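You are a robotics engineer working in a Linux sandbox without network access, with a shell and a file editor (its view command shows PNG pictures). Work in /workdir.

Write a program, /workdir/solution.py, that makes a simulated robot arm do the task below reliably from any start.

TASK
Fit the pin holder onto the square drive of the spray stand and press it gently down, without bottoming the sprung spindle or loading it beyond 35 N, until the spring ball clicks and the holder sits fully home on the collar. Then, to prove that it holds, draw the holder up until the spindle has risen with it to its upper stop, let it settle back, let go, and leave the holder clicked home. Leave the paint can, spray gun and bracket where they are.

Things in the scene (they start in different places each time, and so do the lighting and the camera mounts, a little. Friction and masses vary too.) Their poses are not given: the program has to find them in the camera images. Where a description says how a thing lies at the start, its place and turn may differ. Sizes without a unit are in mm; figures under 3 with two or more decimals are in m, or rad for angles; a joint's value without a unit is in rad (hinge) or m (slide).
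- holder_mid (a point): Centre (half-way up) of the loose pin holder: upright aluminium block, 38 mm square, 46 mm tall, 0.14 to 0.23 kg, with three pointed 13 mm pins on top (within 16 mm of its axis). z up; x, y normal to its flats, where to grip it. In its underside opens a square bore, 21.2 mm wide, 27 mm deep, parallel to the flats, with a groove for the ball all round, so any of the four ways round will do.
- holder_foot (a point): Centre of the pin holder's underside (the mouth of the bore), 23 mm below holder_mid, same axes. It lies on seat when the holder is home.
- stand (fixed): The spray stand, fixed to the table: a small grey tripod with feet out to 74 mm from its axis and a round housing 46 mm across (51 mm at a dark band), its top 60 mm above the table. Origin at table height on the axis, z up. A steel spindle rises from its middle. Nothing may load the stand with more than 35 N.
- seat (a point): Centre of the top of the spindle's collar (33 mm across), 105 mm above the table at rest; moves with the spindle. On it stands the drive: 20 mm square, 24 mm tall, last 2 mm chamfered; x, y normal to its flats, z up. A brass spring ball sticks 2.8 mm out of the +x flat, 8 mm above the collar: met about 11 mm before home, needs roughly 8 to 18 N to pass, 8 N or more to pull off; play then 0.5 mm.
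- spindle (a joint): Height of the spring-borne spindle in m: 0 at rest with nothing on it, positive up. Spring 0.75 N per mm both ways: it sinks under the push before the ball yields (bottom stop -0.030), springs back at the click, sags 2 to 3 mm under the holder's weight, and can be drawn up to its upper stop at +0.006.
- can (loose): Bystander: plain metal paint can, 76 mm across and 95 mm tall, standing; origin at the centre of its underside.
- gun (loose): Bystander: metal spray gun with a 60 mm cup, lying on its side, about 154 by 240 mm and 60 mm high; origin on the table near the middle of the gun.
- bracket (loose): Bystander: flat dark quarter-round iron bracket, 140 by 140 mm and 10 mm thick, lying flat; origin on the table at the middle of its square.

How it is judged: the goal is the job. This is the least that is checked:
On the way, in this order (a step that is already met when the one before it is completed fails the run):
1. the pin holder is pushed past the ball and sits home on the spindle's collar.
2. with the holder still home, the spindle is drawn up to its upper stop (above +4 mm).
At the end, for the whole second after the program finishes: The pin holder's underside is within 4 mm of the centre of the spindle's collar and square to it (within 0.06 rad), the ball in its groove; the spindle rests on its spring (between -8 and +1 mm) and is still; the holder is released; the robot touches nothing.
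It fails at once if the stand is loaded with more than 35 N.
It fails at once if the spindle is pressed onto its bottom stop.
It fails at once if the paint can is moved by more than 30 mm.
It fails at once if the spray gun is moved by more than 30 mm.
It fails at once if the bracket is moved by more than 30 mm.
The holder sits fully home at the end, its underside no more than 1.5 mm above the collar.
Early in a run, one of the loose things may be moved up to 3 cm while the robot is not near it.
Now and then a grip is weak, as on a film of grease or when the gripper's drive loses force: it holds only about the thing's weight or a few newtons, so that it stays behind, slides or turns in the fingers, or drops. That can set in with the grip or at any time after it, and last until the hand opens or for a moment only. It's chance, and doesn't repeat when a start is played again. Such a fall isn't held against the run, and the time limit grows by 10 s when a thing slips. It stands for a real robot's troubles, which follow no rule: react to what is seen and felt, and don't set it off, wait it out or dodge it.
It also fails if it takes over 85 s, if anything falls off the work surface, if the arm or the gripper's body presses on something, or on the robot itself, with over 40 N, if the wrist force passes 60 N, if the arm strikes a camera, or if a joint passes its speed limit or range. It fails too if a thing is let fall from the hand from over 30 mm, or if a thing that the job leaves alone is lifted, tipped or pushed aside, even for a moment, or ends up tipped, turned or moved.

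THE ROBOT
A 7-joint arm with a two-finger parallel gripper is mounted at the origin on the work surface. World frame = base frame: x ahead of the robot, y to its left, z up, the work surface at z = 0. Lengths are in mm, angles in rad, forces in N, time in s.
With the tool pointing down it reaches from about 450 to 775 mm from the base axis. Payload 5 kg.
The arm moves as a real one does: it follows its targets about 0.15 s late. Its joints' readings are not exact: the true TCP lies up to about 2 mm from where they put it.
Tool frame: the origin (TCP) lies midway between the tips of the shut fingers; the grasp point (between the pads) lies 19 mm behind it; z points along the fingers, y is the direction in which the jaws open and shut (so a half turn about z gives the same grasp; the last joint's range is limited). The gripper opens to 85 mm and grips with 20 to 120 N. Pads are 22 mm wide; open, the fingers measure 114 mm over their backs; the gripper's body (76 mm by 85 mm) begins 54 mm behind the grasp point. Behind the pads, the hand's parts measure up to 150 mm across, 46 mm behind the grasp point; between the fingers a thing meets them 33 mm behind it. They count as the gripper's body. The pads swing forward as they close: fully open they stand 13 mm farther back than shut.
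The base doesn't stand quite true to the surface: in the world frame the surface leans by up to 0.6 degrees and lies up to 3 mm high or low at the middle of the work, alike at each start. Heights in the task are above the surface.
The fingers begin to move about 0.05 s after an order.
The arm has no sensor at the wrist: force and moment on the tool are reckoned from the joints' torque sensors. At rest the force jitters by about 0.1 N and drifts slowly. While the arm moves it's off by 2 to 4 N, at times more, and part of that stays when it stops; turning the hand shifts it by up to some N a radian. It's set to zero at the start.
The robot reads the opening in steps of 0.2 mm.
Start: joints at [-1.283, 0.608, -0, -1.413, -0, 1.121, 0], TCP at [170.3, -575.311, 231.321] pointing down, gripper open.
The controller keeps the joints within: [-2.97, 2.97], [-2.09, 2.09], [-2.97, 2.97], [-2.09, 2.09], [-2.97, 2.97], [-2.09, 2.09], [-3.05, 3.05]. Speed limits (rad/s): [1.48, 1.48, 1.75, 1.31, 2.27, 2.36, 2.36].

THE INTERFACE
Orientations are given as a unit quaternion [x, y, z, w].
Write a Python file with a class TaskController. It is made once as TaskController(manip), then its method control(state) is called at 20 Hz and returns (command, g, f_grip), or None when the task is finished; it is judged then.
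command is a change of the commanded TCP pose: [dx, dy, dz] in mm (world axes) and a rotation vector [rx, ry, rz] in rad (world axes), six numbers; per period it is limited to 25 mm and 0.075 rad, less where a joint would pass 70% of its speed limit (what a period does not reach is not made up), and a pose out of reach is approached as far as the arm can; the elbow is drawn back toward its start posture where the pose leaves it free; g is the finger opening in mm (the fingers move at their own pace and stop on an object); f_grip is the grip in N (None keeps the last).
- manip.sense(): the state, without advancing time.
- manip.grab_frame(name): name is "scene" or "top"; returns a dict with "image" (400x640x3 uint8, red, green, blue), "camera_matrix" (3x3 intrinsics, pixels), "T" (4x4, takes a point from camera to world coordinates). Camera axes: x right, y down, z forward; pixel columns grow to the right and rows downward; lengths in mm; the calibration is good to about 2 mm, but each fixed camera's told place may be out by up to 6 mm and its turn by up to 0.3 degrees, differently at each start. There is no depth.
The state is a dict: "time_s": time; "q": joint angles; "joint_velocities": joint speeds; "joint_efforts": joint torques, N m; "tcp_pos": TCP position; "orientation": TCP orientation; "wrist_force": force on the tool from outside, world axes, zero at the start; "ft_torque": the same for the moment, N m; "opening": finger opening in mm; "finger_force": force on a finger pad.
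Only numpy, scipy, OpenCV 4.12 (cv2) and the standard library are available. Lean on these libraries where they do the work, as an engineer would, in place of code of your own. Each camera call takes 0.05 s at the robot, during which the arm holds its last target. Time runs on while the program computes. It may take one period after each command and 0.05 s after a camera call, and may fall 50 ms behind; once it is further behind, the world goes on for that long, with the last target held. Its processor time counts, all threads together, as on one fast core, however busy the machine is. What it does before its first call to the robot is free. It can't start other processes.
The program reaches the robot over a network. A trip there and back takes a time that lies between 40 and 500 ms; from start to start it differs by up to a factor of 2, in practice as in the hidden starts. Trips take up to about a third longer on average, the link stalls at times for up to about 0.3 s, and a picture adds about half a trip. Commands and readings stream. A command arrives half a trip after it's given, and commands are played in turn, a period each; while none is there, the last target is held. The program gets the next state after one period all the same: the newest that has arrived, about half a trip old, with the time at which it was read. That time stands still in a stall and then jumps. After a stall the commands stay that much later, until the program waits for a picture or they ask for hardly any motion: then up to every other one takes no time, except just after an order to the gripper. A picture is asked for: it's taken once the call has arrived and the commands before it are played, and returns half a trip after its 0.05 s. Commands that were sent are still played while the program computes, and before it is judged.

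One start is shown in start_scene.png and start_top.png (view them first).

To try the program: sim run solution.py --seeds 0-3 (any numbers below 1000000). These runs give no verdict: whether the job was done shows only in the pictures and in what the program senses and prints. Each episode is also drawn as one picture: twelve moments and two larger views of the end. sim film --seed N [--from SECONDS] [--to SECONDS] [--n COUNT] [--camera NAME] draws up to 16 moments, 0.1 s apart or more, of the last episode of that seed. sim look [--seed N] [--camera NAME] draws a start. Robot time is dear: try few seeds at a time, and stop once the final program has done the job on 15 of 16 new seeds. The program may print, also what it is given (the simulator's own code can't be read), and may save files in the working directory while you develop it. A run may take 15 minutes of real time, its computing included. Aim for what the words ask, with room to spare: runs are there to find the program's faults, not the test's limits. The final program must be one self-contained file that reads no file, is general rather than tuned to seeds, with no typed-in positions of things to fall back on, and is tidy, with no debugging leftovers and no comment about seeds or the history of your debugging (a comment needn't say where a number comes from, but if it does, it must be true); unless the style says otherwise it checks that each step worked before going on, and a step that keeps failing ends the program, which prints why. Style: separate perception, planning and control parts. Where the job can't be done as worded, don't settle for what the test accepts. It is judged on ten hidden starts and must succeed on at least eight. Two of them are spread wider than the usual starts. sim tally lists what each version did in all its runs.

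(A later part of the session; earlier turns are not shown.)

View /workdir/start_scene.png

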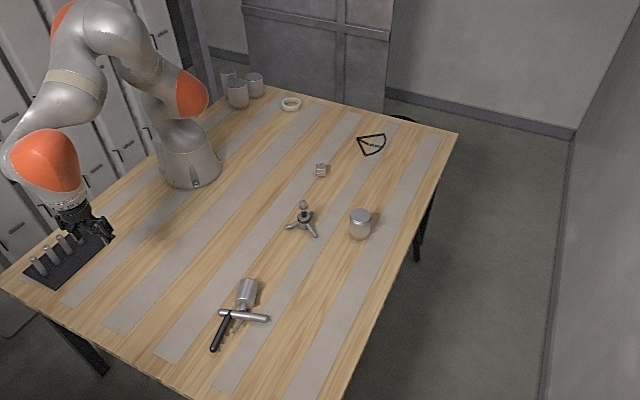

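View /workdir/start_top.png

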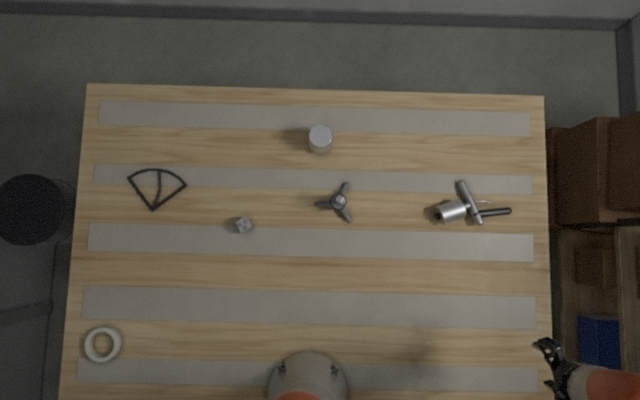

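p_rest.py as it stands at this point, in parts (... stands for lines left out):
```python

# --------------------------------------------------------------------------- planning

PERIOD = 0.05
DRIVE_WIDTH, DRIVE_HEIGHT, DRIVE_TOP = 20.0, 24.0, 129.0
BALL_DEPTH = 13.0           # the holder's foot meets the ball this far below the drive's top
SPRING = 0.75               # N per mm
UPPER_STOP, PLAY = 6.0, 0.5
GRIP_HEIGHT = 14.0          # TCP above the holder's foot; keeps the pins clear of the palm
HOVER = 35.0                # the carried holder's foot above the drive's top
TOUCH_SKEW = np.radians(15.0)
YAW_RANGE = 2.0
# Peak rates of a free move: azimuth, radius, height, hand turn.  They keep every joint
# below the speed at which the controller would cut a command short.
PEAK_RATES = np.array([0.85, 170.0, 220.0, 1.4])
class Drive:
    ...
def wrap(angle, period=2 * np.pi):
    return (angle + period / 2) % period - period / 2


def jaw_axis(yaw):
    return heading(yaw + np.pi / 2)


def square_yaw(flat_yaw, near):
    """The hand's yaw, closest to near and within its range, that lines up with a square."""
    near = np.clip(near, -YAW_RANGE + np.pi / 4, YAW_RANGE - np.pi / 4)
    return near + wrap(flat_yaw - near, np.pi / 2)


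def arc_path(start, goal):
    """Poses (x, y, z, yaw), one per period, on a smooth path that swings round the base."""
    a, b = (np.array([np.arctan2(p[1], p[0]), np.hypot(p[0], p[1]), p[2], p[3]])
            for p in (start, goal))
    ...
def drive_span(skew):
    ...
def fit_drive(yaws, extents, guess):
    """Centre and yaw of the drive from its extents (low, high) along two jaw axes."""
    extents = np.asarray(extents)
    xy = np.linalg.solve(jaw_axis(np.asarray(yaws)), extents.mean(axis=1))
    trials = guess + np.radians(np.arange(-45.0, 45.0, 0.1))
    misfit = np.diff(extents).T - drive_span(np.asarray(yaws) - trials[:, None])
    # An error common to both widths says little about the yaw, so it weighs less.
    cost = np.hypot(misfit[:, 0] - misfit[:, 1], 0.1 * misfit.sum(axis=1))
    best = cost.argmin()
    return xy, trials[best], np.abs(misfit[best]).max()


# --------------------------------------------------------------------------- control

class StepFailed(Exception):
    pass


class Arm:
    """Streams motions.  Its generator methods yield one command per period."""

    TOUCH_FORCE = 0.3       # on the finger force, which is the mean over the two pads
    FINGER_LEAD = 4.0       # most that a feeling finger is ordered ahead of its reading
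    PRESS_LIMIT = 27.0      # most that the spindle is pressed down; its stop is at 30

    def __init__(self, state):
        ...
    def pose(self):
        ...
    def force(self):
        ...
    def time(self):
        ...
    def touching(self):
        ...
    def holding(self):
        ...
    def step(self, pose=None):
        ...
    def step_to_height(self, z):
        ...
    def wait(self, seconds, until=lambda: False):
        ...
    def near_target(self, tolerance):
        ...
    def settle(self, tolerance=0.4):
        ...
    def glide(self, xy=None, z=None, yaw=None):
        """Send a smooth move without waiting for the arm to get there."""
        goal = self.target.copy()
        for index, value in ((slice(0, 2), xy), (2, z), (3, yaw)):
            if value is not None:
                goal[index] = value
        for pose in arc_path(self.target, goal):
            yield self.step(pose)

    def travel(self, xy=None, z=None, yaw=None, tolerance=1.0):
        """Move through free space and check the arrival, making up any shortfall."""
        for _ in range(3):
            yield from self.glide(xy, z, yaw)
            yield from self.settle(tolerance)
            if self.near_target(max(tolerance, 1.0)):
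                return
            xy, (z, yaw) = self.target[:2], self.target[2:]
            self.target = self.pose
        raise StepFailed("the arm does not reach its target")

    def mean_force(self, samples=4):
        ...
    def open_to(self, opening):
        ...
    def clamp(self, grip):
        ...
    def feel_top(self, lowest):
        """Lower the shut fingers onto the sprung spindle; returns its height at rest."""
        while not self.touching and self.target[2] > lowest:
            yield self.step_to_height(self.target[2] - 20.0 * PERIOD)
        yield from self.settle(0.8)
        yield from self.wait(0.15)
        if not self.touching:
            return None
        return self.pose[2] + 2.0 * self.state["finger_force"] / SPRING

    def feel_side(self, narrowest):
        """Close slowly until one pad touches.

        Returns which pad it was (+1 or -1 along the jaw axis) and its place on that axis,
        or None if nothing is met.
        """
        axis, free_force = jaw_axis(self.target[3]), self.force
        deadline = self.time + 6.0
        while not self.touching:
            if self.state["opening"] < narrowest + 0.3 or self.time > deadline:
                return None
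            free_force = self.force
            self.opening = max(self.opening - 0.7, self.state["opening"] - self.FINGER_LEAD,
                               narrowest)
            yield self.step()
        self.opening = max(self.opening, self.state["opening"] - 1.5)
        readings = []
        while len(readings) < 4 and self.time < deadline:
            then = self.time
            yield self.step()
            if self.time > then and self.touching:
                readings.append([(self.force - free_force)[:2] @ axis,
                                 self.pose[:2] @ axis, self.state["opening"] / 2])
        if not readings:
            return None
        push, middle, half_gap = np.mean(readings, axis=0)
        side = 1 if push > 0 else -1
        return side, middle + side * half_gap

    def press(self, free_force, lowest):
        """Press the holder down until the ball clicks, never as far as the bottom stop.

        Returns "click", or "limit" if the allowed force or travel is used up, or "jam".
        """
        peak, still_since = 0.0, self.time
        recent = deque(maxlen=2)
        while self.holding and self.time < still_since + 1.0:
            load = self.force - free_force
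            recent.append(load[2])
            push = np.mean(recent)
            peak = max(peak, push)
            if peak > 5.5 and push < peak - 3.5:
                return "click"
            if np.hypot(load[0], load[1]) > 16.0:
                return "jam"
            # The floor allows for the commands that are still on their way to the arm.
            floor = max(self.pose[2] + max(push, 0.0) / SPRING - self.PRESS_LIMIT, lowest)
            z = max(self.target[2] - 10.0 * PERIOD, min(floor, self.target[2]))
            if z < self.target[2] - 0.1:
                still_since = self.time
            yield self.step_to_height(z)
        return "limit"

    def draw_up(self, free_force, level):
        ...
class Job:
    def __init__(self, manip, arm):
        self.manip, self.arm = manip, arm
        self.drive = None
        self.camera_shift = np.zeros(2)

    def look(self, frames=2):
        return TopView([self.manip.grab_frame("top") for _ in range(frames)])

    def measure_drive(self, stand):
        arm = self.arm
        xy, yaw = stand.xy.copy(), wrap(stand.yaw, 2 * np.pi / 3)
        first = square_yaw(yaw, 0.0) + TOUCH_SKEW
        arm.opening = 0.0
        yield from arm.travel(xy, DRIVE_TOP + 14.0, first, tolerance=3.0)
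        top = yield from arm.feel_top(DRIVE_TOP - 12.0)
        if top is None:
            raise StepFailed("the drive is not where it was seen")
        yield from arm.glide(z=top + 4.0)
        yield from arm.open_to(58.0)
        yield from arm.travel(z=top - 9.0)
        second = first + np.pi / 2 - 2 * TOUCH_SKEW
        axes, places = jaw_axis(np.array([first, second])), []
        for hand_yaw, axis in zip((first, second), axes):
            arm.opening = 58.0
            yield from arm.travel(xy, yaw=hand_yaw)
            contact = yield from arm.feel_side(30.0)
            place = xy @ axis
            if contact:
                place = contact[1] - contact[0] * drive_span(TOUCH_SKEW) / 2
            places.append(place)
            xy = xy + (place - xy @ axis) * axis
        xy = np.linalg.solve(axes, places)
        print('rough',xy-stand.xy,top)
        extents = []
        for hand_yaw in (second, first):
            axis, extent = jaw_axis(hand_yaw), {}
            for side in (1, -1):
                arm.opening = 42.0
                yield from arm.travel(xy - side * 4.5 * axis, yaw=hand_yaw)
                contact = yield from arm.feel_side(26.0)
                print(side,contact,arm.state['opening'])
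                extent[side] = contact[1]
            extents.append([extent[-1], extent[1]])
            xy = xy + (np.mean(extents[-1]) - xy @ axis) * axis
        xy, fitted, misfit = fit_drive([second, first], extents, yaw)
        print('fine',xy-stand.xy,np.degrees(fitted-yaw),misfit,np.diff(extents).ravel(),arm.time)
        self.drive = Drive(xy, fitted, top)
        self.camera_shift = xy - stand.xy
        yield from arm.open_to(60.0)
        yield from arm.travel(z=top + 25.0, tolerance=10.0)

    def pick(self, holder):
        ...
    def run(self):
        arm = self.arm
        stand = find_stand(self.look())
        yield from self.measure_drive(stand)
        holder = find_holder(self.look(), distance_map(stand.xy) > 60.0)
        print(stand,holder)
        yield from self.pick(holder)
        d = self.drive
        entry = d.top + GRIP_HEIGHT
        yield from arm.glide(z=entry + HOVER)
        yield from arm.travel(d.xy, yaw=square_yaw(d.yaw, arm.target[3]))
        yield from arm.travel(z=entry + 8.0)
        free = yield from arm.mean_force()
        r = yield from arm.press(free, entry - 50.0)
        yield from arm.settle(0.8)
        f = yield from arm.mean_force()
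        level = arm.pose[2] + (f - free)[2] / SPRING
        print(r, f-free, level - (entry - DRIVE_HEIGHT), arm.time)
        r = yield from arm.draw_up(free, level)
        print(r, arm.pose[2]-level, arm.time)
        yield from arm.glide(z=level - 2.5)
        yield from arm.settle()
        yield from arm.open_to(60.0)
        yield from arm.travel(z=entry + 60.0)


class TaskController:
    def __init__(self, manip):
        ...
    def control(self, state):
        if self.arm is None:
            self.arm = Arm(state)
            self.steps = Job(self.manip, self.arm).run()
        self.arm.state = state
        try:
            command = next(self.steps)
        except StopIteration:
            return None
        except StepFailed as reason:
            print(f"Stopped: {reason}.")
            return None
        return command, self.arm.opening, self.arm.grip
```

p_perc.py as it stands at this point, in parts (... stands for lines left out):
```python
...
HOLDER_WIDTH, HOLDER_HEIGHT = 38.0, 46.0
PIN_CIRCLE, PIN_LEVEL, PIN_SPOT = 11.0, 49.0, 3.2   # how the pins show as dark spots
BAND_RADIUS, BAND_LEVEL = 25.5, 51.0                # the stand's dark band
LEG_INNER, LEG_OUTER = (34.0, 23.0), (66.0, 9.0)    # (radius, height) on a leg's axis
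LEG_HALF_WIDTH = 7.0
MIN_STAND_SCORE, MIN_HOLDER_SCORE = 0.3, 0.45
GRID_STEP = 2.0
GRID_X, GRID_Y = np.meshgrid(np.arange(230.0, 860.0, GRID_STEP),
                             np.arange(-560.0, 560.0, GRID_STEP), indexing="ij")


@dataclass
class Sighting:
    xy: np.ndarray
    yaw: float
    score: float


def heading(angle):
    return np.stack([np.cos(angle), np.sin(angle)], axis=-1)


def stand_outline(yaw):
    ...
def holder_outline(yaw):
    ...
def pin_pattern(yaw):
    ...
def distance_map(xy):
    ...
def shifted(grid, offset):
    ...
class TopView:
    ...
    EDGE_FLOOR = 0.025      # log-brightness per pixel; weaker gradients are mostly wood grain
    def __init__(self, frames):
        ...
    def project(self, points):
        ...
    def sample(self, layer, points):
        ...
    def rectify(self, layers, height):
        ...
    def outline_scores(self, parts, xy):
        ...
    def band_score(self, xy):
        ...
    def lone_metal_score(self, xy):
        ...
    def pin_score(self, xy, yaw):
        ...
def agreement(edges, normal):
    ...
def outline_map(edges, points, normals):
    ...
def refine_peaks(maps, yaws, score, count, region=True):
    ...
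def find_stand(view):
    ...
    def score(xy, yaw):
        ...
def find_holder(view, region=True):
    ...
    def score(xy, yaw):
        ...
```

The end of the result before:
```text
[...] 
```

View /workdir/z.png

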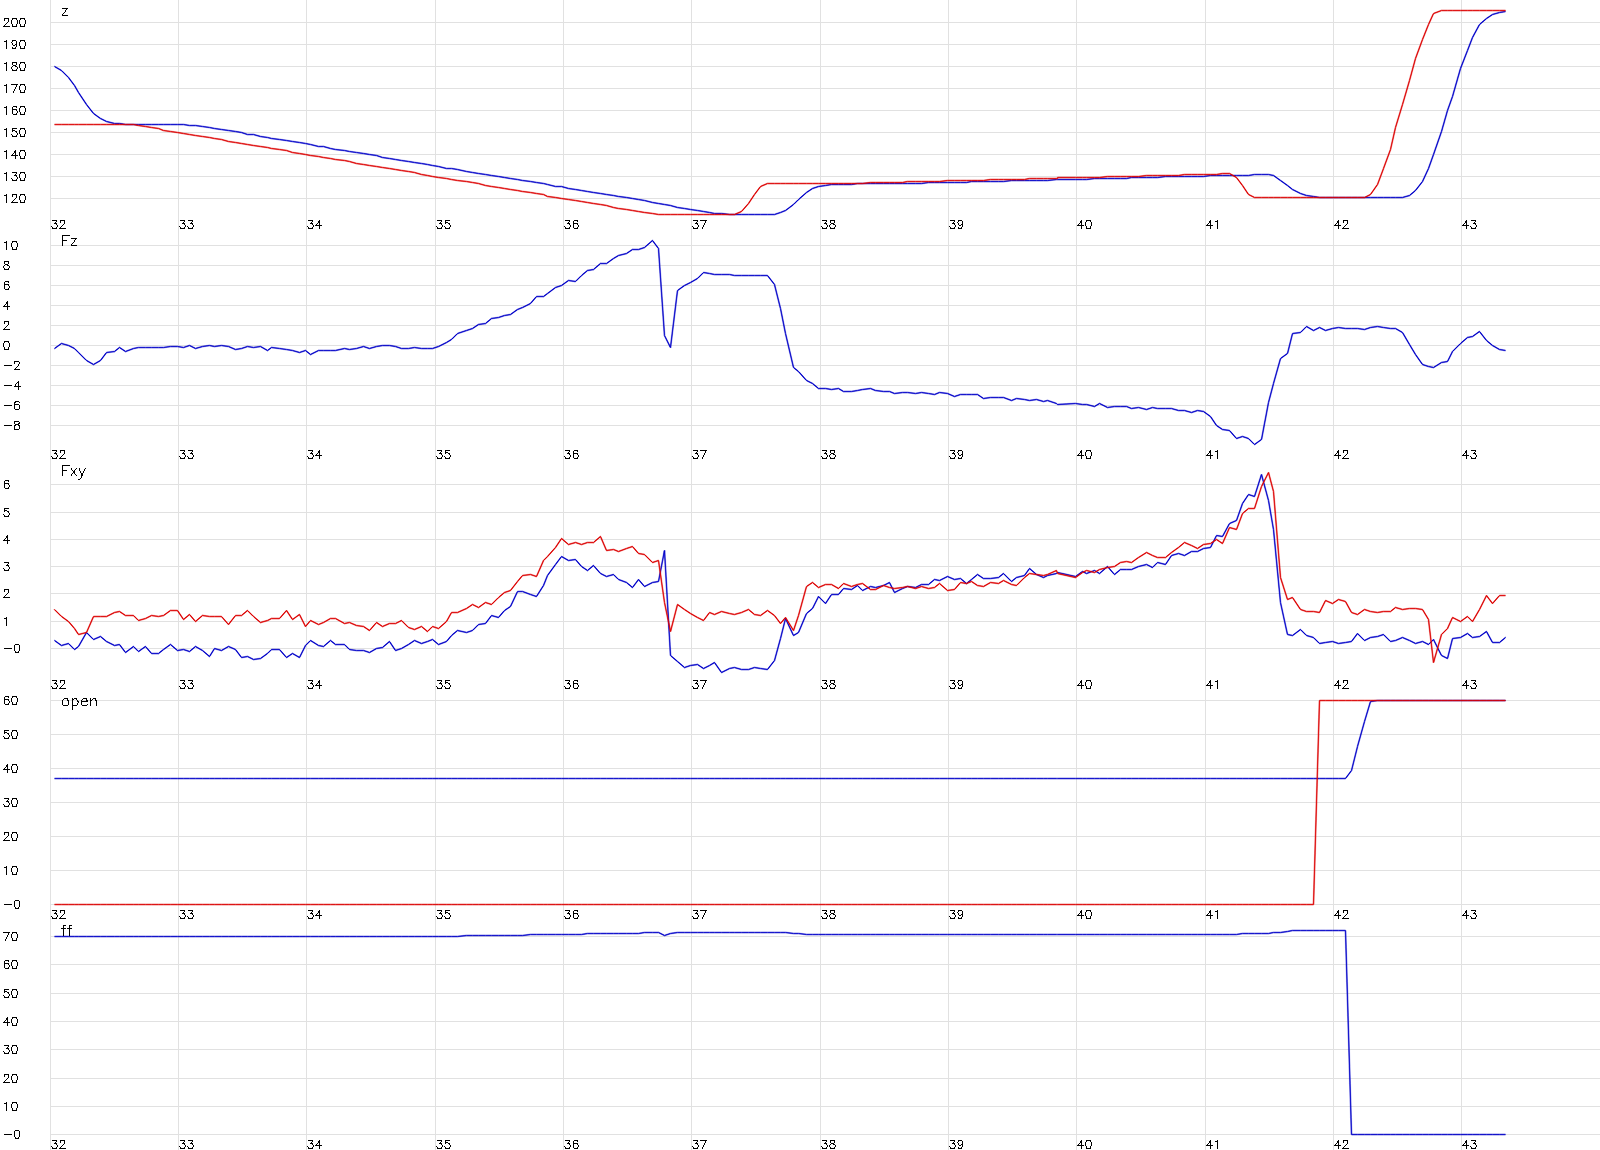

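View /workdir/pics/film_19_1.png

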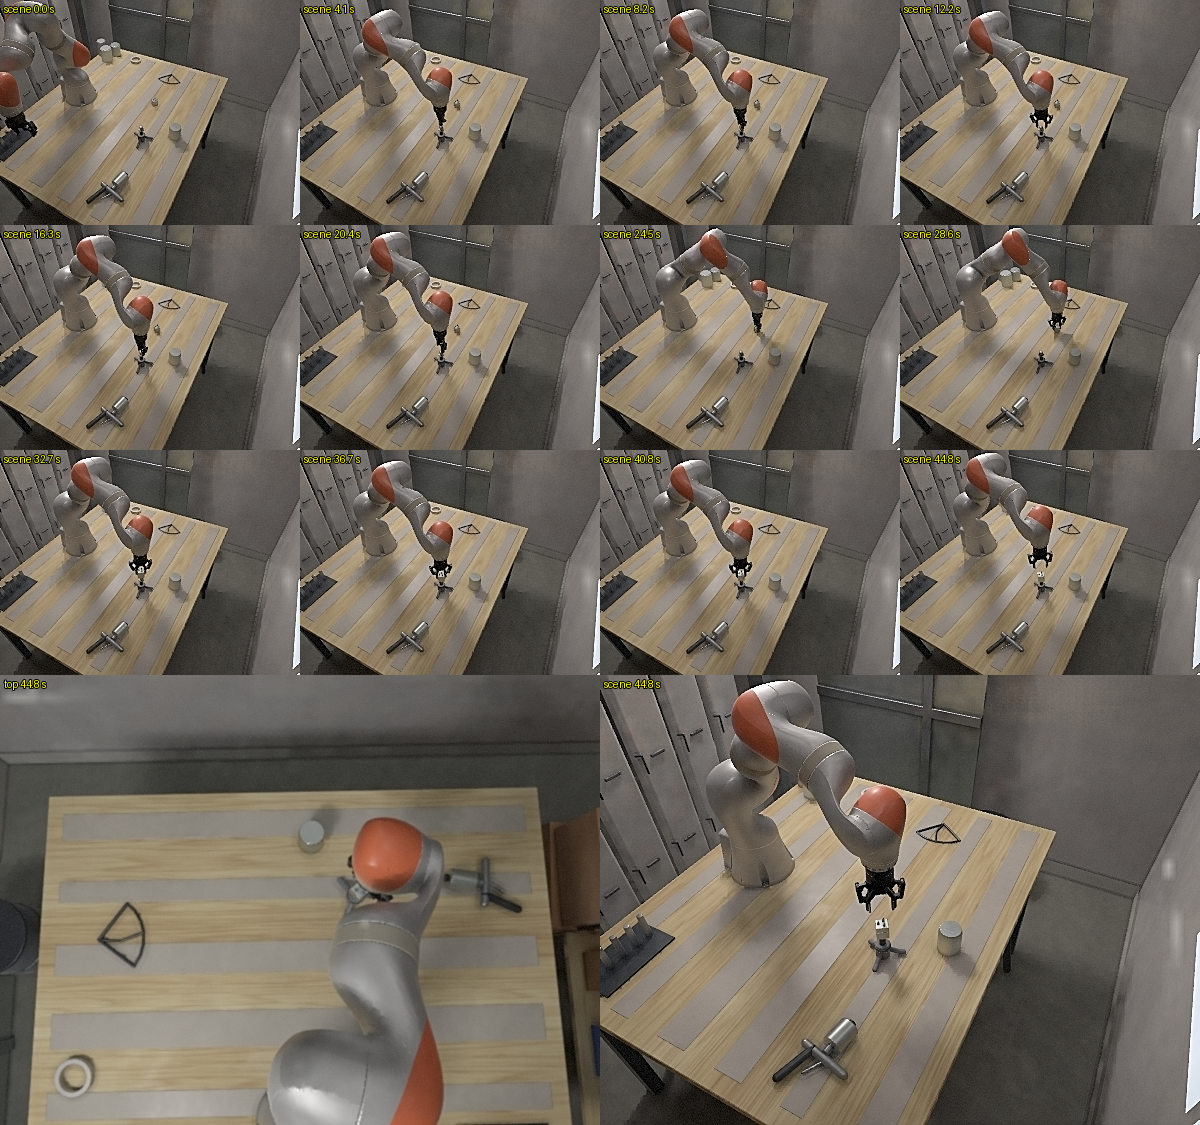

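```bash
cd /workdir; cat > e2.py <<'E'
def _run(self):
    arm=self.arm; stand=find_stand(self.look()); xy=stand.xy.copy(); yaw=wrap(stand.yaw,2*np.pi/3)
    arm.opening=0.; yield from arm.travel(xy,143,yaw,3.); top=yield from arm.feel_top(117)
    yield from arm.glide(z=top+4); yield from arm.open_to(58); yield from arm.travel(z=top-9)
    for y in (yaw+np.pi/2,yaw):
        arm.opening=58.; yield from arm.travel(xy,yaw=y); c=yield from arm.feel_side(23.5); ax=jaw_axis(y)
        if c: xy=xy+(c[1]-c[0]*10.3-xy@ax)*ax
    print(top,xy-stand.xy)
    for d in (-15,0,15,30,45):
        y=yaw+np.radians(d);ax=jaw_axis(y);e=[]
        for side in (1,-1):
            arm.opening=42.; yield from arm.travel(xy-side*5*ax,yaw=y); c=yield from arm.feel_side(22.); e.append(c[1]); e.append(arm.state['finger_force'])
        print(d,'w %.2f c %.2f ff %.1f %.1f'%(e[0]-e[2],(e[0]+e[2])/2-xy@ax,e[1],e[3]))
    yield from arm.open_to(58)
Job.run=_run
E
cat p_head.py p_perc.py p_rest.py e2.py tail.py > exp.py; sim run exp.py --seeds 3; python3 - <<'E'
import pickle,numpy as np
L=pickle.load(open('/workdir/logs/459052.pkl','rb'))
for r in L:
    if r['finger_force']>0 and r['opening']>5:
        y=r['cmd'][3];ax=np.array([-np.sin(y),np.cos(y)]);p=r['tcp_pos'][:2]@ax
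        print('%.2f ff %.2f op %.2f g %.2f  %.2f %.2f'%(r['time_s'],r['finger_force'],r['opening'],r['g'],p-r['opening']/2,p+r['opening']/2))
E
```

```text
seed 3: ran (36.76 s, 0.15 s of it while the program computed)
  peaks (forces smoothed over 0.04 s; joint_speed as a share of its limit): {'wrist_N': 15.41, 'joint_speed': 0.51}
  printed:
    132.3780651529411 [-0.25739551  3.48577181]
    -15 w 24.09 c 0.52 ff 3.5 3.6
    0 w 19.78 c 0.48 ff 5.5 7.2
    15 w 22.72 c 0.26 ff 5.3 5.3
    30 w 25.95 c 0.13 ff 3.9 3.6
    45 w 27.24 c -0.15 ff 4.3 3.8
    /workdir/logs/459052.pkl
seed 3 drawn, picture: /workdir/pics/film_20_3.png
1 run
16.54 ff 1.22 op 28.12 g 26.62  -259.87 -231.75
16.58 ff 2.75 op 27.55 g 26.62  -259.48 -231.93
16.62 ff 3.37 op 27.17 g 26.62  -259.14 -231.97
16.68 ff 4.70 op 26.60 g 26.62  -258.72 -232.12
16.73 ff 5.63 op 26.03 g 42.00  -248.37 -222.34
16.77 ff 6.29 op 25.65 g 42.00  -222.94 -197.29
16.83 ff 5.74 op 25.65 g 42.00  -189.56 -163.91
16.88 ff 2.35 op 26.41 g 42.00  -155.97 -129.56
16.93 ff 3.75 op 26.60 g 42.00  -129.75 -103.15
16.99 ff 3.64 op 26.60 g 42.00  -119.05 -92.45
17.02 ff 3.65 op 26.60 g 42.00  -119.03 -92.43
18.39 ff 0.34 op 36.10 g 34.60  -126.01 -89.91
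18.43 ff 1.68 op 35.53 g 34.60  -125.61 -90.08
18.48 ff 2.80 op 34.77 g 34.60  -125.09 -90.32
18.52 ff 3.91 op 34.20 g 34.60  -124.69 -90.49
18.57 ff 3.49 op 34.01 g 42.00  -124.40 -90.39
18.64 ff 3.88 op 33.82 g 42.00  -124.34 -90.52
18.68 ff 5.52 op 33.25 g 42.00  -123.92 -90.67
18.72 ff 2.90 op 33.82 g 42.00  -124.08 -90.26
18.77 ff 2.53 op 34.58 g 42.00  -124.85 -90.27
18.83 ff 2.55 op 34.58 g 42.00  -124.88 -90.30
18.87 ff 2.54 op 34.58 g 42.00  -124.83 -90.25
20.29 ff 0.36 op 33.44 g 31.94  -114.74 -81.30
20.34 ff 1.40 op 32.87 g 31.94  -114.51 -81.64
20.38 ff 1.52 op 32.68 g 31.94  -114.49 -81.81
20.43 ff 2.25 op 32.49 g 31.94  -114.43 -81.94
20.49 ff 3.56 op 31.73 g 42.00  -124.89 -93.16
20.54 ff 4.75 op 30.97 g 42.00  -151.26 -120.29
20.58 ff 6.12 op 30.40 g 42.00  -185.18 -154.78
20.63 ff 1.43 op 31.54 g 42.00  -219.10 -187.56
20.68 ff 2.62 op 31.92 g 42.00  -244.10 -212.18
20.74 ff 2.64 op 31.92 g 42.00  -254.00 -222.08
20.78 ff 2.65 op 31.92 g 42.00  -253.99 -222.07
22.49 ff 0.04 op 31.73 g 27.79  -263.29 -231.56
22.54 ff 1.63 op 31.16 g 29.66  -262.88 -231.72
22.58 ff 3.13 op 30.59 g 29.66  -262.45 -231.86
22.64 ff 3.18 op 30.02 g 29.66  -261.98 -231.96
22.68 ff 4.13 op 29.83 g 29.66  -261.83 -232.00
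22.73 ff 5.45 op 29.26 g 42.00  -261.39 -232.13
22.77 ff 6.77 op 28.88 g 42.00  -261.06 -232.18
22.82 ff 8.41 op 28.12 g 42.00  -260.50 -232.38
22.89 ff 2.22 op 29.45 g 42.00  -261.25 -231.80
22.93 ff 4.00 op 29.64 g 42.00  -261.66 -232.02
22.98 ff 3.77 op 29.64 g 42.00  -261.60 -231.96
23.02 ff 3.79 op 29.64 g 42.00  -261.65 -232.01
23.07 ff 0.84 op 30.21 g 42.00  -261.85 -231.64
24.69 ff 0.27 op 29.64 g 25.64  -252.23 -222.59
24.73 ff 1.98 op 29.26 g 27.76  -252.09 -222.83
24.77 ff 3.43 op 28.50 g 27.76  -251.91 -223.41
24.83 ff 4.73 op 27.74 g 27.76  -251.82 -224.08
24.89 ff 5.78 op 26.98 g 27.76  -251.70 -224.72
24.94 ff 7.17 op 26.41 g 42.00  -261.45 -235.04
24.98 ff 8.26 op 25.84 g 42.00  -285.35 -259.51
25.02 ff 1.53 op 26.98 g 42.00  -316.22 -289.24
25.08 ff 3.91 op 27.74 g 42.00  -345.13 -317.39
25.13 ff 3.65 op 27.74 g 42.00  -366.63 -338.89
25.18 ff 3.67 op 27.74 g 42.00  -375.01 -347.27
26.63 ff 1.13 op 34.01 g 32.51  -387.34 -353.33
26.69 ff 1.97 op 33.25 g 32.51  -386.80 -353.55
26.73 ff 2.97 op 32.87 g 32.51  -386.47 -353.60
26.78 ff 4.25 op 32.11 g 32.51  -385.90 -353.79
26.83 ff 5.27 op 31.54 g 42.00  -385.42 -353.88
26.88 ff 6.56 op 30.97 g 42.00  -384.98 -354.01
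26.93 ff 1.55 op 32.11 g 42.00  -385.52 -353.41
26.98 ff 2.99 op 32.49 g 42.00  -386.13 -353.64
27.04 ff 2.91 op 32.49 g 42.00  -386.09 -353.60
27.08 ff 2.91 op 32.49 g 42.00  -386.10 -353.61
28.42 ff 0.50 op 33.06 g 31.56  -376.91 -343.85
28.48 ff 2.34 op 32.11 g 31.56  -376.65 -344.54
28.54 ff 3.35 op 31.35 g 31.56  -376.45 -345.10
28.58 ff 4.65 op 30.78 g 31.56  -376.34 -345.56
28.63 ff 5.31 op 30.21 g 42.00  -384.46 -354.25
28.67 ff 5.96 op 29.83 g 42.00  -404.27 -374.44
28.73 ff 1.65 op 30.78 g 42.00  -429.35 -398.57
28.78 ff 2.57 op 31.54 g 42.00  -452.03 -420.49
28.83 ff 2.50 op 31.54 g 42.00  -468.52 -436.98
28.88 ff 2.49 op 31.54 g 42.00  -474.78 -443.24
30.04 ff 0.36 op 36.86 g 35.36  -486.85 -449.99
30.08 ff 0.61 op 36.67 g 35.36  -486.70 -450.03
30.12 ff 1.68 op 36.29 g 35.36  -486.44 -450.15
30.18 ff 2.84 op 35.34 g 35.36  -485.76 -450.42
30.23 ff 3.91 op 34.77 g 42.00  -485.32 -450.55
30.29 ff 4.88 op 34.01 g 42.00  -484.64 -450.63
30.32 ff 1.75 op 34.96 g 42.00  -485.11 -450.15
30.39 ff 2.39 op 35.34 g 42.00  -485.66 -450.32
30.43 ff 2.36 op 35.34 g 42.00  -485.65 -450.31
30.48 ff 2.35 op 35.34 g 42.00  -485.64 -450.30
31.59 ff 0.92 op 36.29 g 34.79  -476.64 -440.35
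31.64 ff 1.90 op 35.53 g 34.79  -476.40 -440.87
31.68 ff 2.92 op 35.15 g 34.79  -476.31 -441.16
31.73 ff 3.91 op 34.39 g 34.79  -476.13 -441.74
31.76 ff 3.62 op 34.20 g 42.00  -482.21 -448.01
31.83 ff 5.64 op 33.25 g 42.00  -496.37 -463.12
31.87 ff 3.42 op 33.82 g 42.00  -513.81 -479.99
31.93 ff 2.78 op 34.77 g 42.00  -528.93 -494.16
31.96 ff 2.77 op 34.77 g 42.00  -539.15 -504.38
32.03 ff 2.74 op 34.77 g 42.00  -542.88 -508.11
33.18 ff 0.42 op 37.62 g 36.12  -553.64 -516.02
33.23 ff 1.27 op 37.24 g 36.12  -553.36 -516.12
33.29 ff 2.23 op 36.48 g 36.12  -552.81 -516.33
33.34 ff 3.22 op 35.72 g 36.12  -552.26 -516.54
33.38 ff 4.33 op 35.15 g 42.00  -551.81 -516.66
33.43 ff 4.71 op 34.77 g 42.00  -551.44 -516.67
33.48 ff 1.53 op 35.91 g 42.00  -552.12 -516.21
33.53 ff 2.34 op 36.10 g 42.00  -552.48 -516.38
33.58 ff 2.31 op 36.10 g 42.00  -552.48 -516.38
33.64 ff 2.31 op 36.10 g 42.00  -552.49 -516.39
34.58 ff 0.68 op 38.19 g 36.69  -543.97 -505.78
34.63 ff 1.54 op 37.62 g 36.69  -543.83 -506.21
34.69 ff 1.63 op 37.24 g 36.69  -543.74 -506.50
34.73 ff 2.76 op 36.86 g 36.69  -543.62 -506.76
34.78 ff 3.84 op 36.10 g 58.00  -543.42 -507.32
34.83 ff 4.81 op 35.53 g 58.00  -543.31 -507.78
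34.88 ff 1.86 op 36.10 g 58.00  -543.72 -507.62
34.92 ff 2.28 op 36.67 g 58.00  -543.65 -506.98
34.99 ff 2.35 op 36.67 g 58.00  -543.64 -506.97
35.03 ff 2.35 op 36.67 g 58.00  -543.62 -506.95
35.06 ff 2.35 op 36.67 g 58.00  -543.65 -506.98
```

```bash
cd /workdir; python3 - <<'E'
s=open('p_rest.py').read()
plan=s[:s.index('# --------------------------------------------------------------------------- control')]
plan=plan.replace('''BALL_DEPTH = 13.0           # the holder's foot meets the ball this far below the drive's top
''','').replace('''UPPER_STOP, PLAY = 6.0, 0.5
''','''STOP_RISE = 7.0             # the holder's rise to the upper stop, with the ball's play and give
HOLDER_WEIGHT = 2.2         # at its heaviest
''').replace('''    yaw: float
    top: float''','''    yaw: float              # normal of the flat with the ball, which faces along a leg
    top: float''').replace('''def square_yaw(flat_yaw, near):
    """The hand's yaw, closest to near and within its range, that lines up with a square."""
    near = np.clip(near, -YAW_RANGE + np.pi / 4, YAW_RANGE - np.pi / 4)
    return near + wrap(flat_yaw - near, np.pi / 2)
''','''def nearest_yaw(yaw, near, symmetry=np.pi / 2):
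    """The equivalent of yaw that is closest to near and within the hand's range."""
    near = np.clip(near, symmetry / 2 - YAW_RANGE, YAW_RANGE - symmetry / 2)
    return near + wrap(yaw - near, symmetry)


def yaw_beside(holder_yaw, toward, near):
    """The grip on the holder whose jaws open most nearly across a given direction."""
    bearing = np.arctan2(toward[1], toward[0])
    return nearest_yaw(bearing + wrap(holder_yaw - bearing, np.pi / 2), near, np.pi)
''').replace('''    """Centre and yaw of the drive from its extents (low, high) along two jaw axes."""''','''    """Centre, yaw and misfit of the drive from its extents (low, high) along two jaw axes."""''').replace("0.1 * misfit.sum","0.2 * misfit.sum")
open('p_plan.py','w').write(plan)
E
cat > p_ctl.py <<'E'
# --------------------------------------------------------------------------- control

class StepFailed(Exception):
    """The job cannot go on."""


class Setback(Exception):
    """The holder is out of the hand and has to be found and picked up again."""


class Arm:
    """Streams motions.  Its generator methods yield one command per period."""

    TOUCH_FORCE = 0.3       # on the finger force, which is the mean over the two pads
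    FINGER_LEAD = 4.0       # most that a feeling finger is ordered ahead of its reading
    FINGER_FLEX = 0.1       # mm that a touching pad gives per N of finger force
    PRESS_LIMIT = 26.5      # most that the spindle is pressed down; its stop is at 30

    def __init__(self, state):
        self.state = state
        self.target = self.pose
        self.opening, self.grip = 85.0, 20.0

    @property
    def pose(self):
        x_axis = Rotation.from_quat(self.state["orientation"]).as_matrix()[:, 0]
        return np.r_[self.state["tcp_pos"], np.arctan2(x_axis[1], x_axis[0])]

    @property
    def force(self):
        return np.asarray(self.state["wrist_force"])

    @property
    def time(self):
        return self.state["time_s"]

    @property
    def touching(self):
        return self.state["finger_force"] > self.TOUCH_FORCE

    @property
    def holding(self):
        return self.touching and abs(self.state["opening"] - HOLDER_WIDTH) < 3.0

    @property
    def gripping_firmly(self):
        return self.holding and self.state["finger_force"] > 0.6 * self.grip

    def step(self, pose=None):
        pose = self.target if pose is None else np.array(pose, dtype=float)
        change, self.target = pose - self.target, pose
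        return np.r_[change[:3], 0.0, 0.0, change[3]]

    def step_by(self, dz, dxy=(0.0, 0.0)):
        return self.step(self.target + np.r_[dxy, dz, 0.0])

    def wait(self, seconds, until=lambda: False):
        end = self.time + seconds
        while self.time < end and not until():
            yield self.step()

    def near_target(self, tolerance):
        error = self.pose - self.target
        return np.linalg.norm(error[:3]) < tolerance and abs(error[3]) < 0.01 * tolerance

    def settle(self, tolerance=1.0):
        yield from self.wait(1.5, lambda: self.near_target(tolerance))

    def settle_height(self):
        """Wait for a vertical move in contact, where the arm gives a little, to end."""
        yield from self.wait(1.2, lambda: abs(self.pose[2] - self.target[2]) < 0.7)
        yield from self.wait(0.15)

    def glide(self, xy=None, z=None, yaw=None):
        """Send a smooth move without waiting for the arm to get there."""
        goal = self.target.copy()
        for index, value in ((slice(0, 2), xy), (2, z), (3, yaw)):
            if value is not None:
                goal[index] = value
        for pose in arc_path(self.target, goal):
            yield self.step(pose)

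    def travel(self, xy=None, z=None, yaw=None, tolerance=1.0):
        """Move through free space and check the arrival, making up any shortfall."""
        for _ in range(3):
            yield from self.glide(xy, z, yaw)
            yield from self.settle(tolerance)
            if self.near_target(tolerance):
                return
            xy, (z, yaw) = self.target[:2], self.target[2:]
            self.target = self.pose
        raise StepFailed("the arm does not reach its target")

    def mean_force(self, samples=4):
        forces = []
        while len(forces) < samples:
            then = self.time
            yield self.step()
            if self.time > then:
                forces.append(self.force)
        return np.mean(forces, axis=0)

    def open_to(self, opening):
        self.opening = opening
        yield from self.wait(2.0, lambda: abs(self.state["opening"] - opening) < 1.5)
        if self.state["opening"] < opening - 3.0:
            raise StepFailed("the fingers do not open")

    def clamp(self, grip):
        """Close on the holder, afresh if the grip is slack; tells whether it is held."""
        for _ in range(3):
            self.opening, self.grip = 0.0, grip
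            yield from self.wait(1.5, lambda: self.gripping_firmly
                                 or self.state["opening"] < HOLDER_WIDTH - 5.0)
            yield from self.wait(0.15)
            if self.gripping_firmly or not self.holding:
                break
            yield from self.open_to(HOLDER_WIDTH + 10.0)
        return self.holding

    def feel_top(self, lowest):
        """Lower the shut fingers onto the sprung spindle; returns its height at rest."""
        while not self.touching and self.target[2] > lowest:
            yield self.step_by(-20.0 * PERIOD)
        yield from self.settle_height()
        if not self.touching:
            return None
        return self.pose[2] + 2.0 * self.state["finger_force"] / SPRING

    def feel_side(self, narrowest):
        """Close slowly until one pad touches.

        Returns which pad it was (+1 or -1 along the jaw axis) and its place on that axis,
        or None if nothing is met.
        """
        axis, free_force = jaw_axis(self.target[3]), self.force
        deadline = self.time + 6.0
        while not self.touching:
            if self.state["opening"] < narrowest + 0.3 or self.time > deadline:
                return None
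            free_force = self.force
            self.opening = max(self.opening - 0.7, self.state["opening"] - self.FINGER_LEAD,
                               narrowest)
            yield self.step()
        self.opening = max(self.opening, self.state["opening"] - 1.2)
        readings = []
        while len(readings) < 4 and self.time < deadline:
            then = self.time
            yield self.step()
            if self.time > then and self.touching:
                reach = self.state["opening"] / 2 + self.FINGER_FLEX * self.state["finger_force"]
                readings.append([(self.force - free_force)[:2] @ axis, self.pose[:2] @ axis, reach])
        if not readings:
            return None
        push, middle, reach = np.mean(readings, axis=0)
        side = 1 if push > 0 else -1
        return side, middle + side * reach

    def spring_level(self, free_force):
        """The TCP height at which the spindle's spring, pressed now, would be slack."""
        yield from self.settle_height()
        push = (yield from self.mean_force())[2] - free_force[2]
        return self.pose[2] + push / SPRING

    def press(self, free_force, lowest):
        """Press the holder down until the ball clicks, never as far as the bottom stop.

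        The spring's slack level stays put while the spindle sinks and falls at the click.
        Returns the level at which the holder first met the spindle, or None.
        """
        loads, met, peak, last_progress = deque(maxlen=2), None, 0.0, self.time
        while self.holding and self.time < last_progress + 1.0:
            loads.append(self.force - free_force)
            *sideways, push = np.mean(loads, axis=0)
            level, side_load = self.pose[2] + push / SPRING, np.hypot(*sideways)
            peak = max(peak, push)
            if push > 1.5:
                met = level if met is None else max(met, level)
            if side_load > 18.0 or (peak > 5.5 and level < met - 6.5):
                break
            # Bounding the target, not the reading, covers the commands still on their way.
            floor = max(max(level, self.pose[2]) - self.PRESS_LIMIT, lowest)
            descent = np.clip(self.target[2] - floor, 0.0, 10.0 * PERIOD)
            if descent > 0.1:
                last_progress = self.time
            give = 0.006 * max(1.0 - 5.0 / max(side_load, 1.0), 0.0)
            yield self.step_by(-descent, give * np.array(sideways))
        return met

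    def draw_up(self, free_force, level):
        """Draw the holder up from the spring's slack level; tells if the stop is felt."""
        stop = level + STOP_RISE
        yield from self.glide(z=stop - 2.5)
        yield from self.settle_height()
        start = (yield from self.mean_force(3))[2]
        origin, excess, deadline = self.pose[2], deque(maxlen=2), self.time + 8.0
        while self.holding and self.pose[2] < stop + 3.0 and self.time < deadline:
            pull = free_force[2] - self.force[2]
            excess.append(start - self.force[2] - SPRING * (self.pose[2] - origin))
            if pull > 9.0 or (pull > 4.5 and np.mean(excess) > 1.2):
                return True
            if pull < 2.0:
                break
            yield self.step_by(np.clip(self.pose[2] + 0.8 - self.target[2], 0.0, 1.4 * PERIOD))
        return False

    def lower_onto_table(self, lowest):
        """Lower the holder until the table takes its weight."""
        free_force = yield from self.mean_force(3)
        while self.holding and self.force[2] < free_force[2] + 4.0 and self.target[2] > lowest:
            yield self.step_by(-np.clip(self.target[2] - self.pose[2] + 4.0, 0.0, 10.0 * PERIOD))


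# --------------------------------------------------------------------------- task

class Job:
    """The steps of the job, as generators of commands."""

    FIRM_GRIP, LIGHT_GRIP = 70.0, 20.0

    def __init__(self, manip, arm):
        self.manip, self.arm = manip, arm
        self.stand = self.drive = self.parking = None

    @property
    def entry_height(self):
        """TCP height at which the carried holder's foot is level with the drive's top."""
        return self.drive.top + GRIP_HEIGHT

    @property
    def pick_height(self):
        return self.entry_height - DRIVE_TOP

    def run(self):
        view = self.look()
        self.stand = find_stand(view)
        if self.stand is None:
            raise StepFailed("the stand is not in sight")
        holder = find_holder(view, distance_map(self.stand.xy) > 60.0)
        yield from self.measure_drive()
        holder = yield from self.find_holder_again(holder)
        if holder is None:
            raise StepFailed("the holder is not in sight")
        self.parking = self.in_robot_frame(holder.xy)
        for _ in range(4):
            try:
                yield from self.fit(holder)
                yield from self.arm.open_to(60.0)
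                yield from self.arm.travel(z=self.entry_height + 70.0, tolerance=3.0)
                print("The holder is clicked home and held the pull.")
                return
            except Setback as reason:
                print(f"Trying again: {reason}.")
                holder = yield from self.search_table()
        raise StepFailed("the holder could not be fitted in four tries")

    # Finding things

    def look(self):
        return TopView([self.manip.grab_frame("top") for _ in range(2)])

    def in_robot_frame(self, xy):
        """Correct a place seen by the camera with the error found at the stand."""
        return xy + self.drive.xy - self.stand.xy

    def find_holder_again(self, earlier):
        """A fresh sighting, since the holder may have been moved in the meantime."""
        if earlier is not None:
            holder = find_holder(self.look(), distance_map(earlier.xy) < 50.0)
            if holder is not None and holder.score > 0.8 * earlier.score:
                return holder
        return (yield from self.search_table())

    def search_table(self):
        """Swing the arm out of the camera's way and look for the holder."""
        arm = self.arm
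        yield from arm.open_to(60.0)
        yield from arm.glide(z=self.entry_height + 70.0)
        yield from arm.travel(550.0 * heading(np.copysign(1.0, arm.target[1])), tolerance=20.0)
        return find_holder(self.look(), distance_map(self.stand.xy) > 45.0)

    def measure_drive(self):
        """Find the drive's height, centre and yaw by touch; the camera is too coarse."""
        arm = self.arm
        yaw = wrap(self.stand.yaw, 2 * np.pi / 3)
        yaws = self.touch_yaws(yaw)
        xy, top = yield from self.feel_drive_top(yaws[0])
        yield from arm.open_to(62.0)
        yield from arm.travel(z=top - 9.0)
        places = []
        for hand_yaw in yaws:
            axis = jaw_axis(hand_yaw)
            arm.opening = 62.0
            yield from arm.travel(xy, yaw=hand_yaw)
            side, place = (yield from arm.feel_side(29.0)) or (0, xy @ axis)
            places.append(place - side * drive_span(TOUCH_SKEW) / 2)
            xy = xy + (places[-1] - xy @ axis) * axis
        xy = np.linalg.solve(jaw_axis(yaws), places)
        for _ in range(3):
            yaws, extents = self.touch_yaws(yaw)[::-1], []
            for hand_yaw in yaws:
                xy, extent = yield from self.feel_extent(xy, hand_yaw)
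                extents.append(extent)
            xy, fitted, misfit = fit_drive(yaws, extents, yaw)
            # Flats that are 30 degrees off line up with one of the other two legs.
            turn = fitted - yaw
            yaw = fitted + np.round(turn / np.radians(30.0)) * np.pi / 2
            if abs(turn) < np.radians(10.0) and misfit < 1.5:
                self.drive = Drive(xy, yaw, top)
                yield from arm.open_to(60.0)
                yield from arm.glide(z=top + 25.0)
                return
        raise StepFailed("the touches do not fit the square drive")

    @staticmethod
    def touch_yaws(yaw):
        """Two hand yaws that meet the flats askew in opposite senses."""
        return nearest_yaw(yaw, -np.pi / 4) + np.array([TOUCH_SKEW, np.pi / 2 - TOUCH_SKEW])

    def feel_drive_top(self, hand_yaw):
        arm = self.arm
        arm.opening = 0.0
        for offset in ((0, 0), (12, 0), (-12, 0), (0, 12), (0, -12)):
            xy = self.stand.xy + offset
            yield from arm.travel(xy, DRIVE_TOP + 14.0, hand_yaw, tolerance=3.0)
            top = yield from arm.feel_top(DRIVE_TOP - 12.0)
            yield from arm.glide(z=DRIVE_TOP + 14.0 if top is None else top + 4.0)
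            if top is not None:
                return xy, top
        raise StepFailed("the drive is not where it was seen")

    def feel_extent(self, xy, hand_yaw):
        """Touch the drive from both sides, one pad at a time so that it is never pinched."""
        arm, axis, places = self.arm, jaw_axis(hand_yaw), {}
        for _ in range(5):
            wanted = -1 if 1 in places else 1
            hand_xy = xy - 5.0 * wanted * axis
            arm.opening = 45.0
            yield from arm.travel(hand_xy, yaw=hand_yaw)
            contact = yield from arm.feel_side(26.0)
            if contact is None:
                xy = hand_xy
                continue
            side, places[side] = contact
            if len(places) == 2:
                middle = (places[-1] + places[1]) / 2
                return xy + (middle - xy @ axis) * axis, (places[-1], places[1])
            xy = xy + (places[side] - side * drive_span(TOUCH_SKEW) / 2 - xy @ axis) * axis
        raise StepFailed("the fingers do not find the drive's sides")

    # Handling the holder

    def grip_on_table(self, xy, yaw, grip):
        arm = self.arm
        yield from arm.travel(xy, yaw=yaw, tolerance=3.0)
        yield from arm.travel(z=self.pick_height)
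        if not (yield from arm.clamp(grip)):
            raise Setback("the fingers missed the holder")

    def pick(self, holder):
        """Grip across both pairs of flats in turn, which centres the holder in the hand."""
        arm = self.arm
        xy, yaw = self.in_robot_frame(holder.xy), nearest_yaw(holder.yaw, arm.target[3])
        gap = self.drive.xy - xy
        if np.linalg.norm(gap) < 65.0:
            raise StepFailed("the holder lies too close to the stand for the hand")
        if np.linalg.norm(gap) < 110.0:
            yield from self.grip_on_table(xy, yaw_beside(yaw, gap, arm.target[3]), self.FIRM_GRIP)
            yield from self.park()
            raise Setback("the holder first had to be moved clear of the stand")
        yield from self.grip_on_table(xy, yaw, self.LIGHT_GRIP)
        yield from arm.open_to(58.0)
        yield from arm.glide(z=self.pick_height + 44.0)
        yield from arm.glide(yaw=yaw - np.copysign(np.pi / 2, yaw))
        yield from arm.travel(z=self.pick_height)
        if not (yield from arm.clamp(self.FIRM_GRIP)):
            raise Setback("the fingers missed the holder")

    def carry(self, xy, yaw):
        arm = self.arm
        yield from arm.glide(z=self.entry_height + HOVER)
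        if arm.holding:
            yield from arm.travel(xy, yaw=yaw)
        if not arm.holding:
            raise Setback("the holder slipped out of the fingers")

    def park(self):
        """Stand the holder where it was first found, under a grip light enough to slide."""
        arm = self.arm
        yield from self.carry(self.parking, arm.target[3])
        yield from arm.travel(z=self.pick_height + 30.0)
        arm.grip = self.LIGHT_GRIP
        yield from arm.lower_onto_table(self.pick_height - 10.0)

    def approach(self):
        """Bring the holder just above the drive; returns the force with it hanging free."""
        arm = self.arm
        # With the jaws closing toward the ball, the pads resist the tilt that it causes.
        yield from self.carry(self.drive.xy,
                              nearest_yaw(self.drive.yaw + np.pi / 2, arm.target[3], np.pi))
        high = yield from arm.mean_force()
        yield from arm.glide(z=self.entry_height + 8.0)
        yield from arm.settle_height()
        low = yield from arm.mean_force()
        # A holder that has slid down in the fingers may already bear on the spindle.
        return low if low[2] < high[2] + 1.2 else high

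    def grip_on_stand(self):
        """Take a fresh grip on the holder where it sits on the drive, home or not.

        Returns the force as it would be with the holder hanging free.
        """
        arm = self.arm
        yield from arm.open_to(54.0)
        yield from arm.glide(z=self.drive.top + 8.0)
        yield from arm.travel(z=self.drive.top + 2.0, tolerance=0.7)
        unloaded = yield from arm.mean_force()
        if not (yield from arm.clamp(self.FIRM_GRIP)):
            raise StepFailed("the holder is neither on the stand nor upright on the table")
        return unloaded - (0.0, 0.0, HOLDER_WEIGHT)

    def prove(self, free_force, level):
        """Draw the holder up to the stop and lower it; tells whether it held and is home."""
        arm = self.arm
        held = yield from arm.draw_up(free_force, level)
        yield from arm.glide(z=level - 4.0)
        return (yield from arm.spring_level(free_force)) < level + 4.0 and held

    def fit(self, holder):
        """Press the holder home and prove it; without a sighting, try for it on the stand."""
        arm = self.arm
        lowest = self.entry_height - 55.0
        if holder is None:
            yield from arm.travel(self.drive.xy,
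                                  yaw=nearest_yaw(self.drive.yaw + np.pi / 2, arm.target[3], np.pi))
        else:
            yield from self.pick(holder)
            free_force = yield from self.approach()
            met = yield from arm.press(free_force, lowest)
            if met is None:
                raise Setback("the holder was lost above the drive")
            level = yield from arm.spring_level(free_force)
            if (yield from self.prove(free_force, level)):
                return
            on_drive = met < self.entry_height - 5.0 or level < self.entry_height - 15.0
            if not on_drive:
                yield from self.park()
                raise Setback("the holder did not go onto the drive")
        for _ in range(3):
            print("Not proven yet: taking a fresh grip on the stand.")
            free_force = yield from self.grip_on_stand()
            if (yield from self.prove(free_force, (yield from arm.spring_level(free_force)))):
                return
            yield from arm.press(free_force, lowest)
            if (yield from self.prove(free_force, (yield from arm.spring_level(free_force)))):
                return
        raise StepFailed("the holder does not click home and hold")


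class TaskController:
    def __init__(self, manip):
        self.manip = manip
        self.arm = self.steps = None

    def control(self, state):
        if self.arm is None:
            self.arm = Arm(state)
            self.steps = Job(self.manip, self.arm).run()
        self.arm.state = state
        try:
            command = next(self.steps)
        except StopIteration:
            return None
        except StepFailed as reason:
            print(f"Stopped: {reason}.")
            return None
        return command, self.arm.opening, self.arm.grip
E
cat p_head.py p_perc.py p_plan.py p_ctl.py > solution.py
cat >> tail.py <<'E'

np.set_printoptions(precision=2,suppress=True)
def _tr(cls,n,f):
    o=getattr(cls,n)
    def w(s,*a,**k):
        r=yield from o(s,*a,**k); arm=getattr(s,'arm',s); print('%.1f'%arm.time,n,f(s,r,a)); return r
    w.__code__=w.__code__.replace(co_name='')
    setattr(cls,n,w)
_J=[]
_tr(Job,'measure_drive',lambda s,r,a:(_J.append(s),'xy %s shift %s dyaw %.1f top %.1f'%(s.drive.xy,s.drive.xy-s.stand.xy,np.degrees(wrap(s.drive.yaw-s.stand.yaw)),s.drive.top))[1])
_tr(Job,'feel_extent',lambda s,r,a:'%.2f'%(r[1][1]-r[1][0]))
_tr(Job,'find_holder_again',lambda s,r,a:r and '%s moved %s score %.2f %.2f'%(r.xy,r.xy-a[0].xy,a[0].score,r.score))
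_tr(Arm,'press',lambda s,r,a:r and 'met depth %.1f'%(_J[0].entry_height-r))
_tr(Arm,'spring_level',lambda s,r,a:'depth %.1f F %s'%(_J[0].entry_height-r,s.force-a[0]))
_tr(Arm,'draw_up',lambda s,r,a:'%s rise %.1f F %s'%(r,s.pose[2]-a[1],s.force-a[0]))
E
cat solution.py tail.py > dev.py; sim run dev.py --seeds 2-5
```

```text
seed 2: ran (54.38 s, 1.34 s of it while the program computed)
  peaks (forces smoothed over 0.04 s; joint_speed as a share of its limit): {'wrist_N': 12.65, 'joint_speed': 0.53}
  printed:
    19.6 feel_extent 24.29
    25.4 feel_extent 23.98
    26.4 measure_drive xy [541.25 223.01] shift [-5.02 -1.14] dyaw 0.6 top 131.1
    26.4 find_holder_again [556.72 -77.78] moved [14.77 10.18] score 0.64 0.74
    45.9 press met depth 12.1
    46.8 spring_level depth 23.5 F [-0.47 -1.18  9.66]
    50.3 draw_up True rise 7.0 F [ 4.62 -2.59 -7.48]
    51.4 spring_level depth 23.0 F [ 0.27 -0.21  3.39]
    The holder is clicked home and held the pull.
    /workdir/logs/444981.pkl
seed 3: ran (50.81 s, 0.97 s of it while the program computed)
  peaks (forces smoothed over 0.04 s; joint_speed as a share of its limit): {'wrist_N': 12.51, 'joint_speed': 0.56}
  printed:
    18.5 feel_extent 24.55
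    23.8 feel_extent 23.58
    24.7 measure_drive xy [ 524.2  -203.93] shift [0.47 3.92] dyaw 2.0 top 132.5
    24.7 find_holder_again [487.63 184.78] moved [20.8  -8.81] score 0.73 0.74
    42.1 press met depth 9.6
    42.8 spring_level depth 22.5 F [-1.94  0.58  7.23]
    46.7 draw_up True rise 7.8 F [ 3.14  0.34 -7.62]
    47.7 spring_level depth 22.8 F [-1.45 -0.81  2.86]
    The holder is clicked home and held the pull.
    /workdir/logs/459052.pkl
seed 4: stopped at 55.84 s: the force at the wrist passed 60 N (55.84 s, 0.71 s of it while the program computed)
  peaks (forces smoothed over 0.04 s; joint_speed as a share of its limit): {'wrist_N': 62.92, 'joint_speed': 0.52}
  printed:
    21.4 feel_extent 24.34
    27.5 feel_extent 23.95
    28.4 measure_drive xy [527.17 172.08] shift [ 2.35 -3.17] dyaw 0.8 top 131.2
    28.4 find_holder_again [560.79 -76.2 ] moved [17.9  -8.94] score 0.83 0.86
    45.9 press met depth -10.8
    46.7 spring_level depth 13.6 F [-0.69 -0.32  8.04]
    48.0 draw_up False rise 4.4 F [-1.8   0.51 -0.49]
    49.0 spring_level depth 12.8 F [ 0.35 -0.51  3.52]
    Trying again: the holder did not go onto the drive.
seed 5: ran (51.52 s, 1.17 s of it while the program computed)
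  peaks (forces smoothed over 0.04 s; joint_speed as a share of its limit): {'wrist_N': 12.84, 'joint_speed': 0.51}
  printed:
    19.1 feel_extent 23.30
    23.9 feel_extent 24.79
    24.7 measure_drive xy [ 469.53 -195.45] shift [2.13 0.84] dyaw -3.0 top 132.6
    24.7 find_holder_again [482.04 311.46] moved [-25.95  12.14] score 0.84 0.85
    43.1 press met depth 7.0
    44.0 spring_level depth 21.8 F [-1.16  1.12  9.46]
    47.6 draw_up True rise 7.2 F [ 4.69 -0.67 -7.93]
    48.6 spring_level depth 22.0 F [0.32 0.26 2.74]
    The holder is clicked home and held the pull.
    /workdir/logs/445361.pkl
seed 2 drawn, picture: /workdir/pics/film_24_2.png
seed 3 drawn, picture: /workdir/pics/film_24_3.png
seed 4 drawn, picture: /workdir/pics/film_24_4.png
seed 5 drawn, picture: /workdir/pics/film_24_5.png
4 run
```

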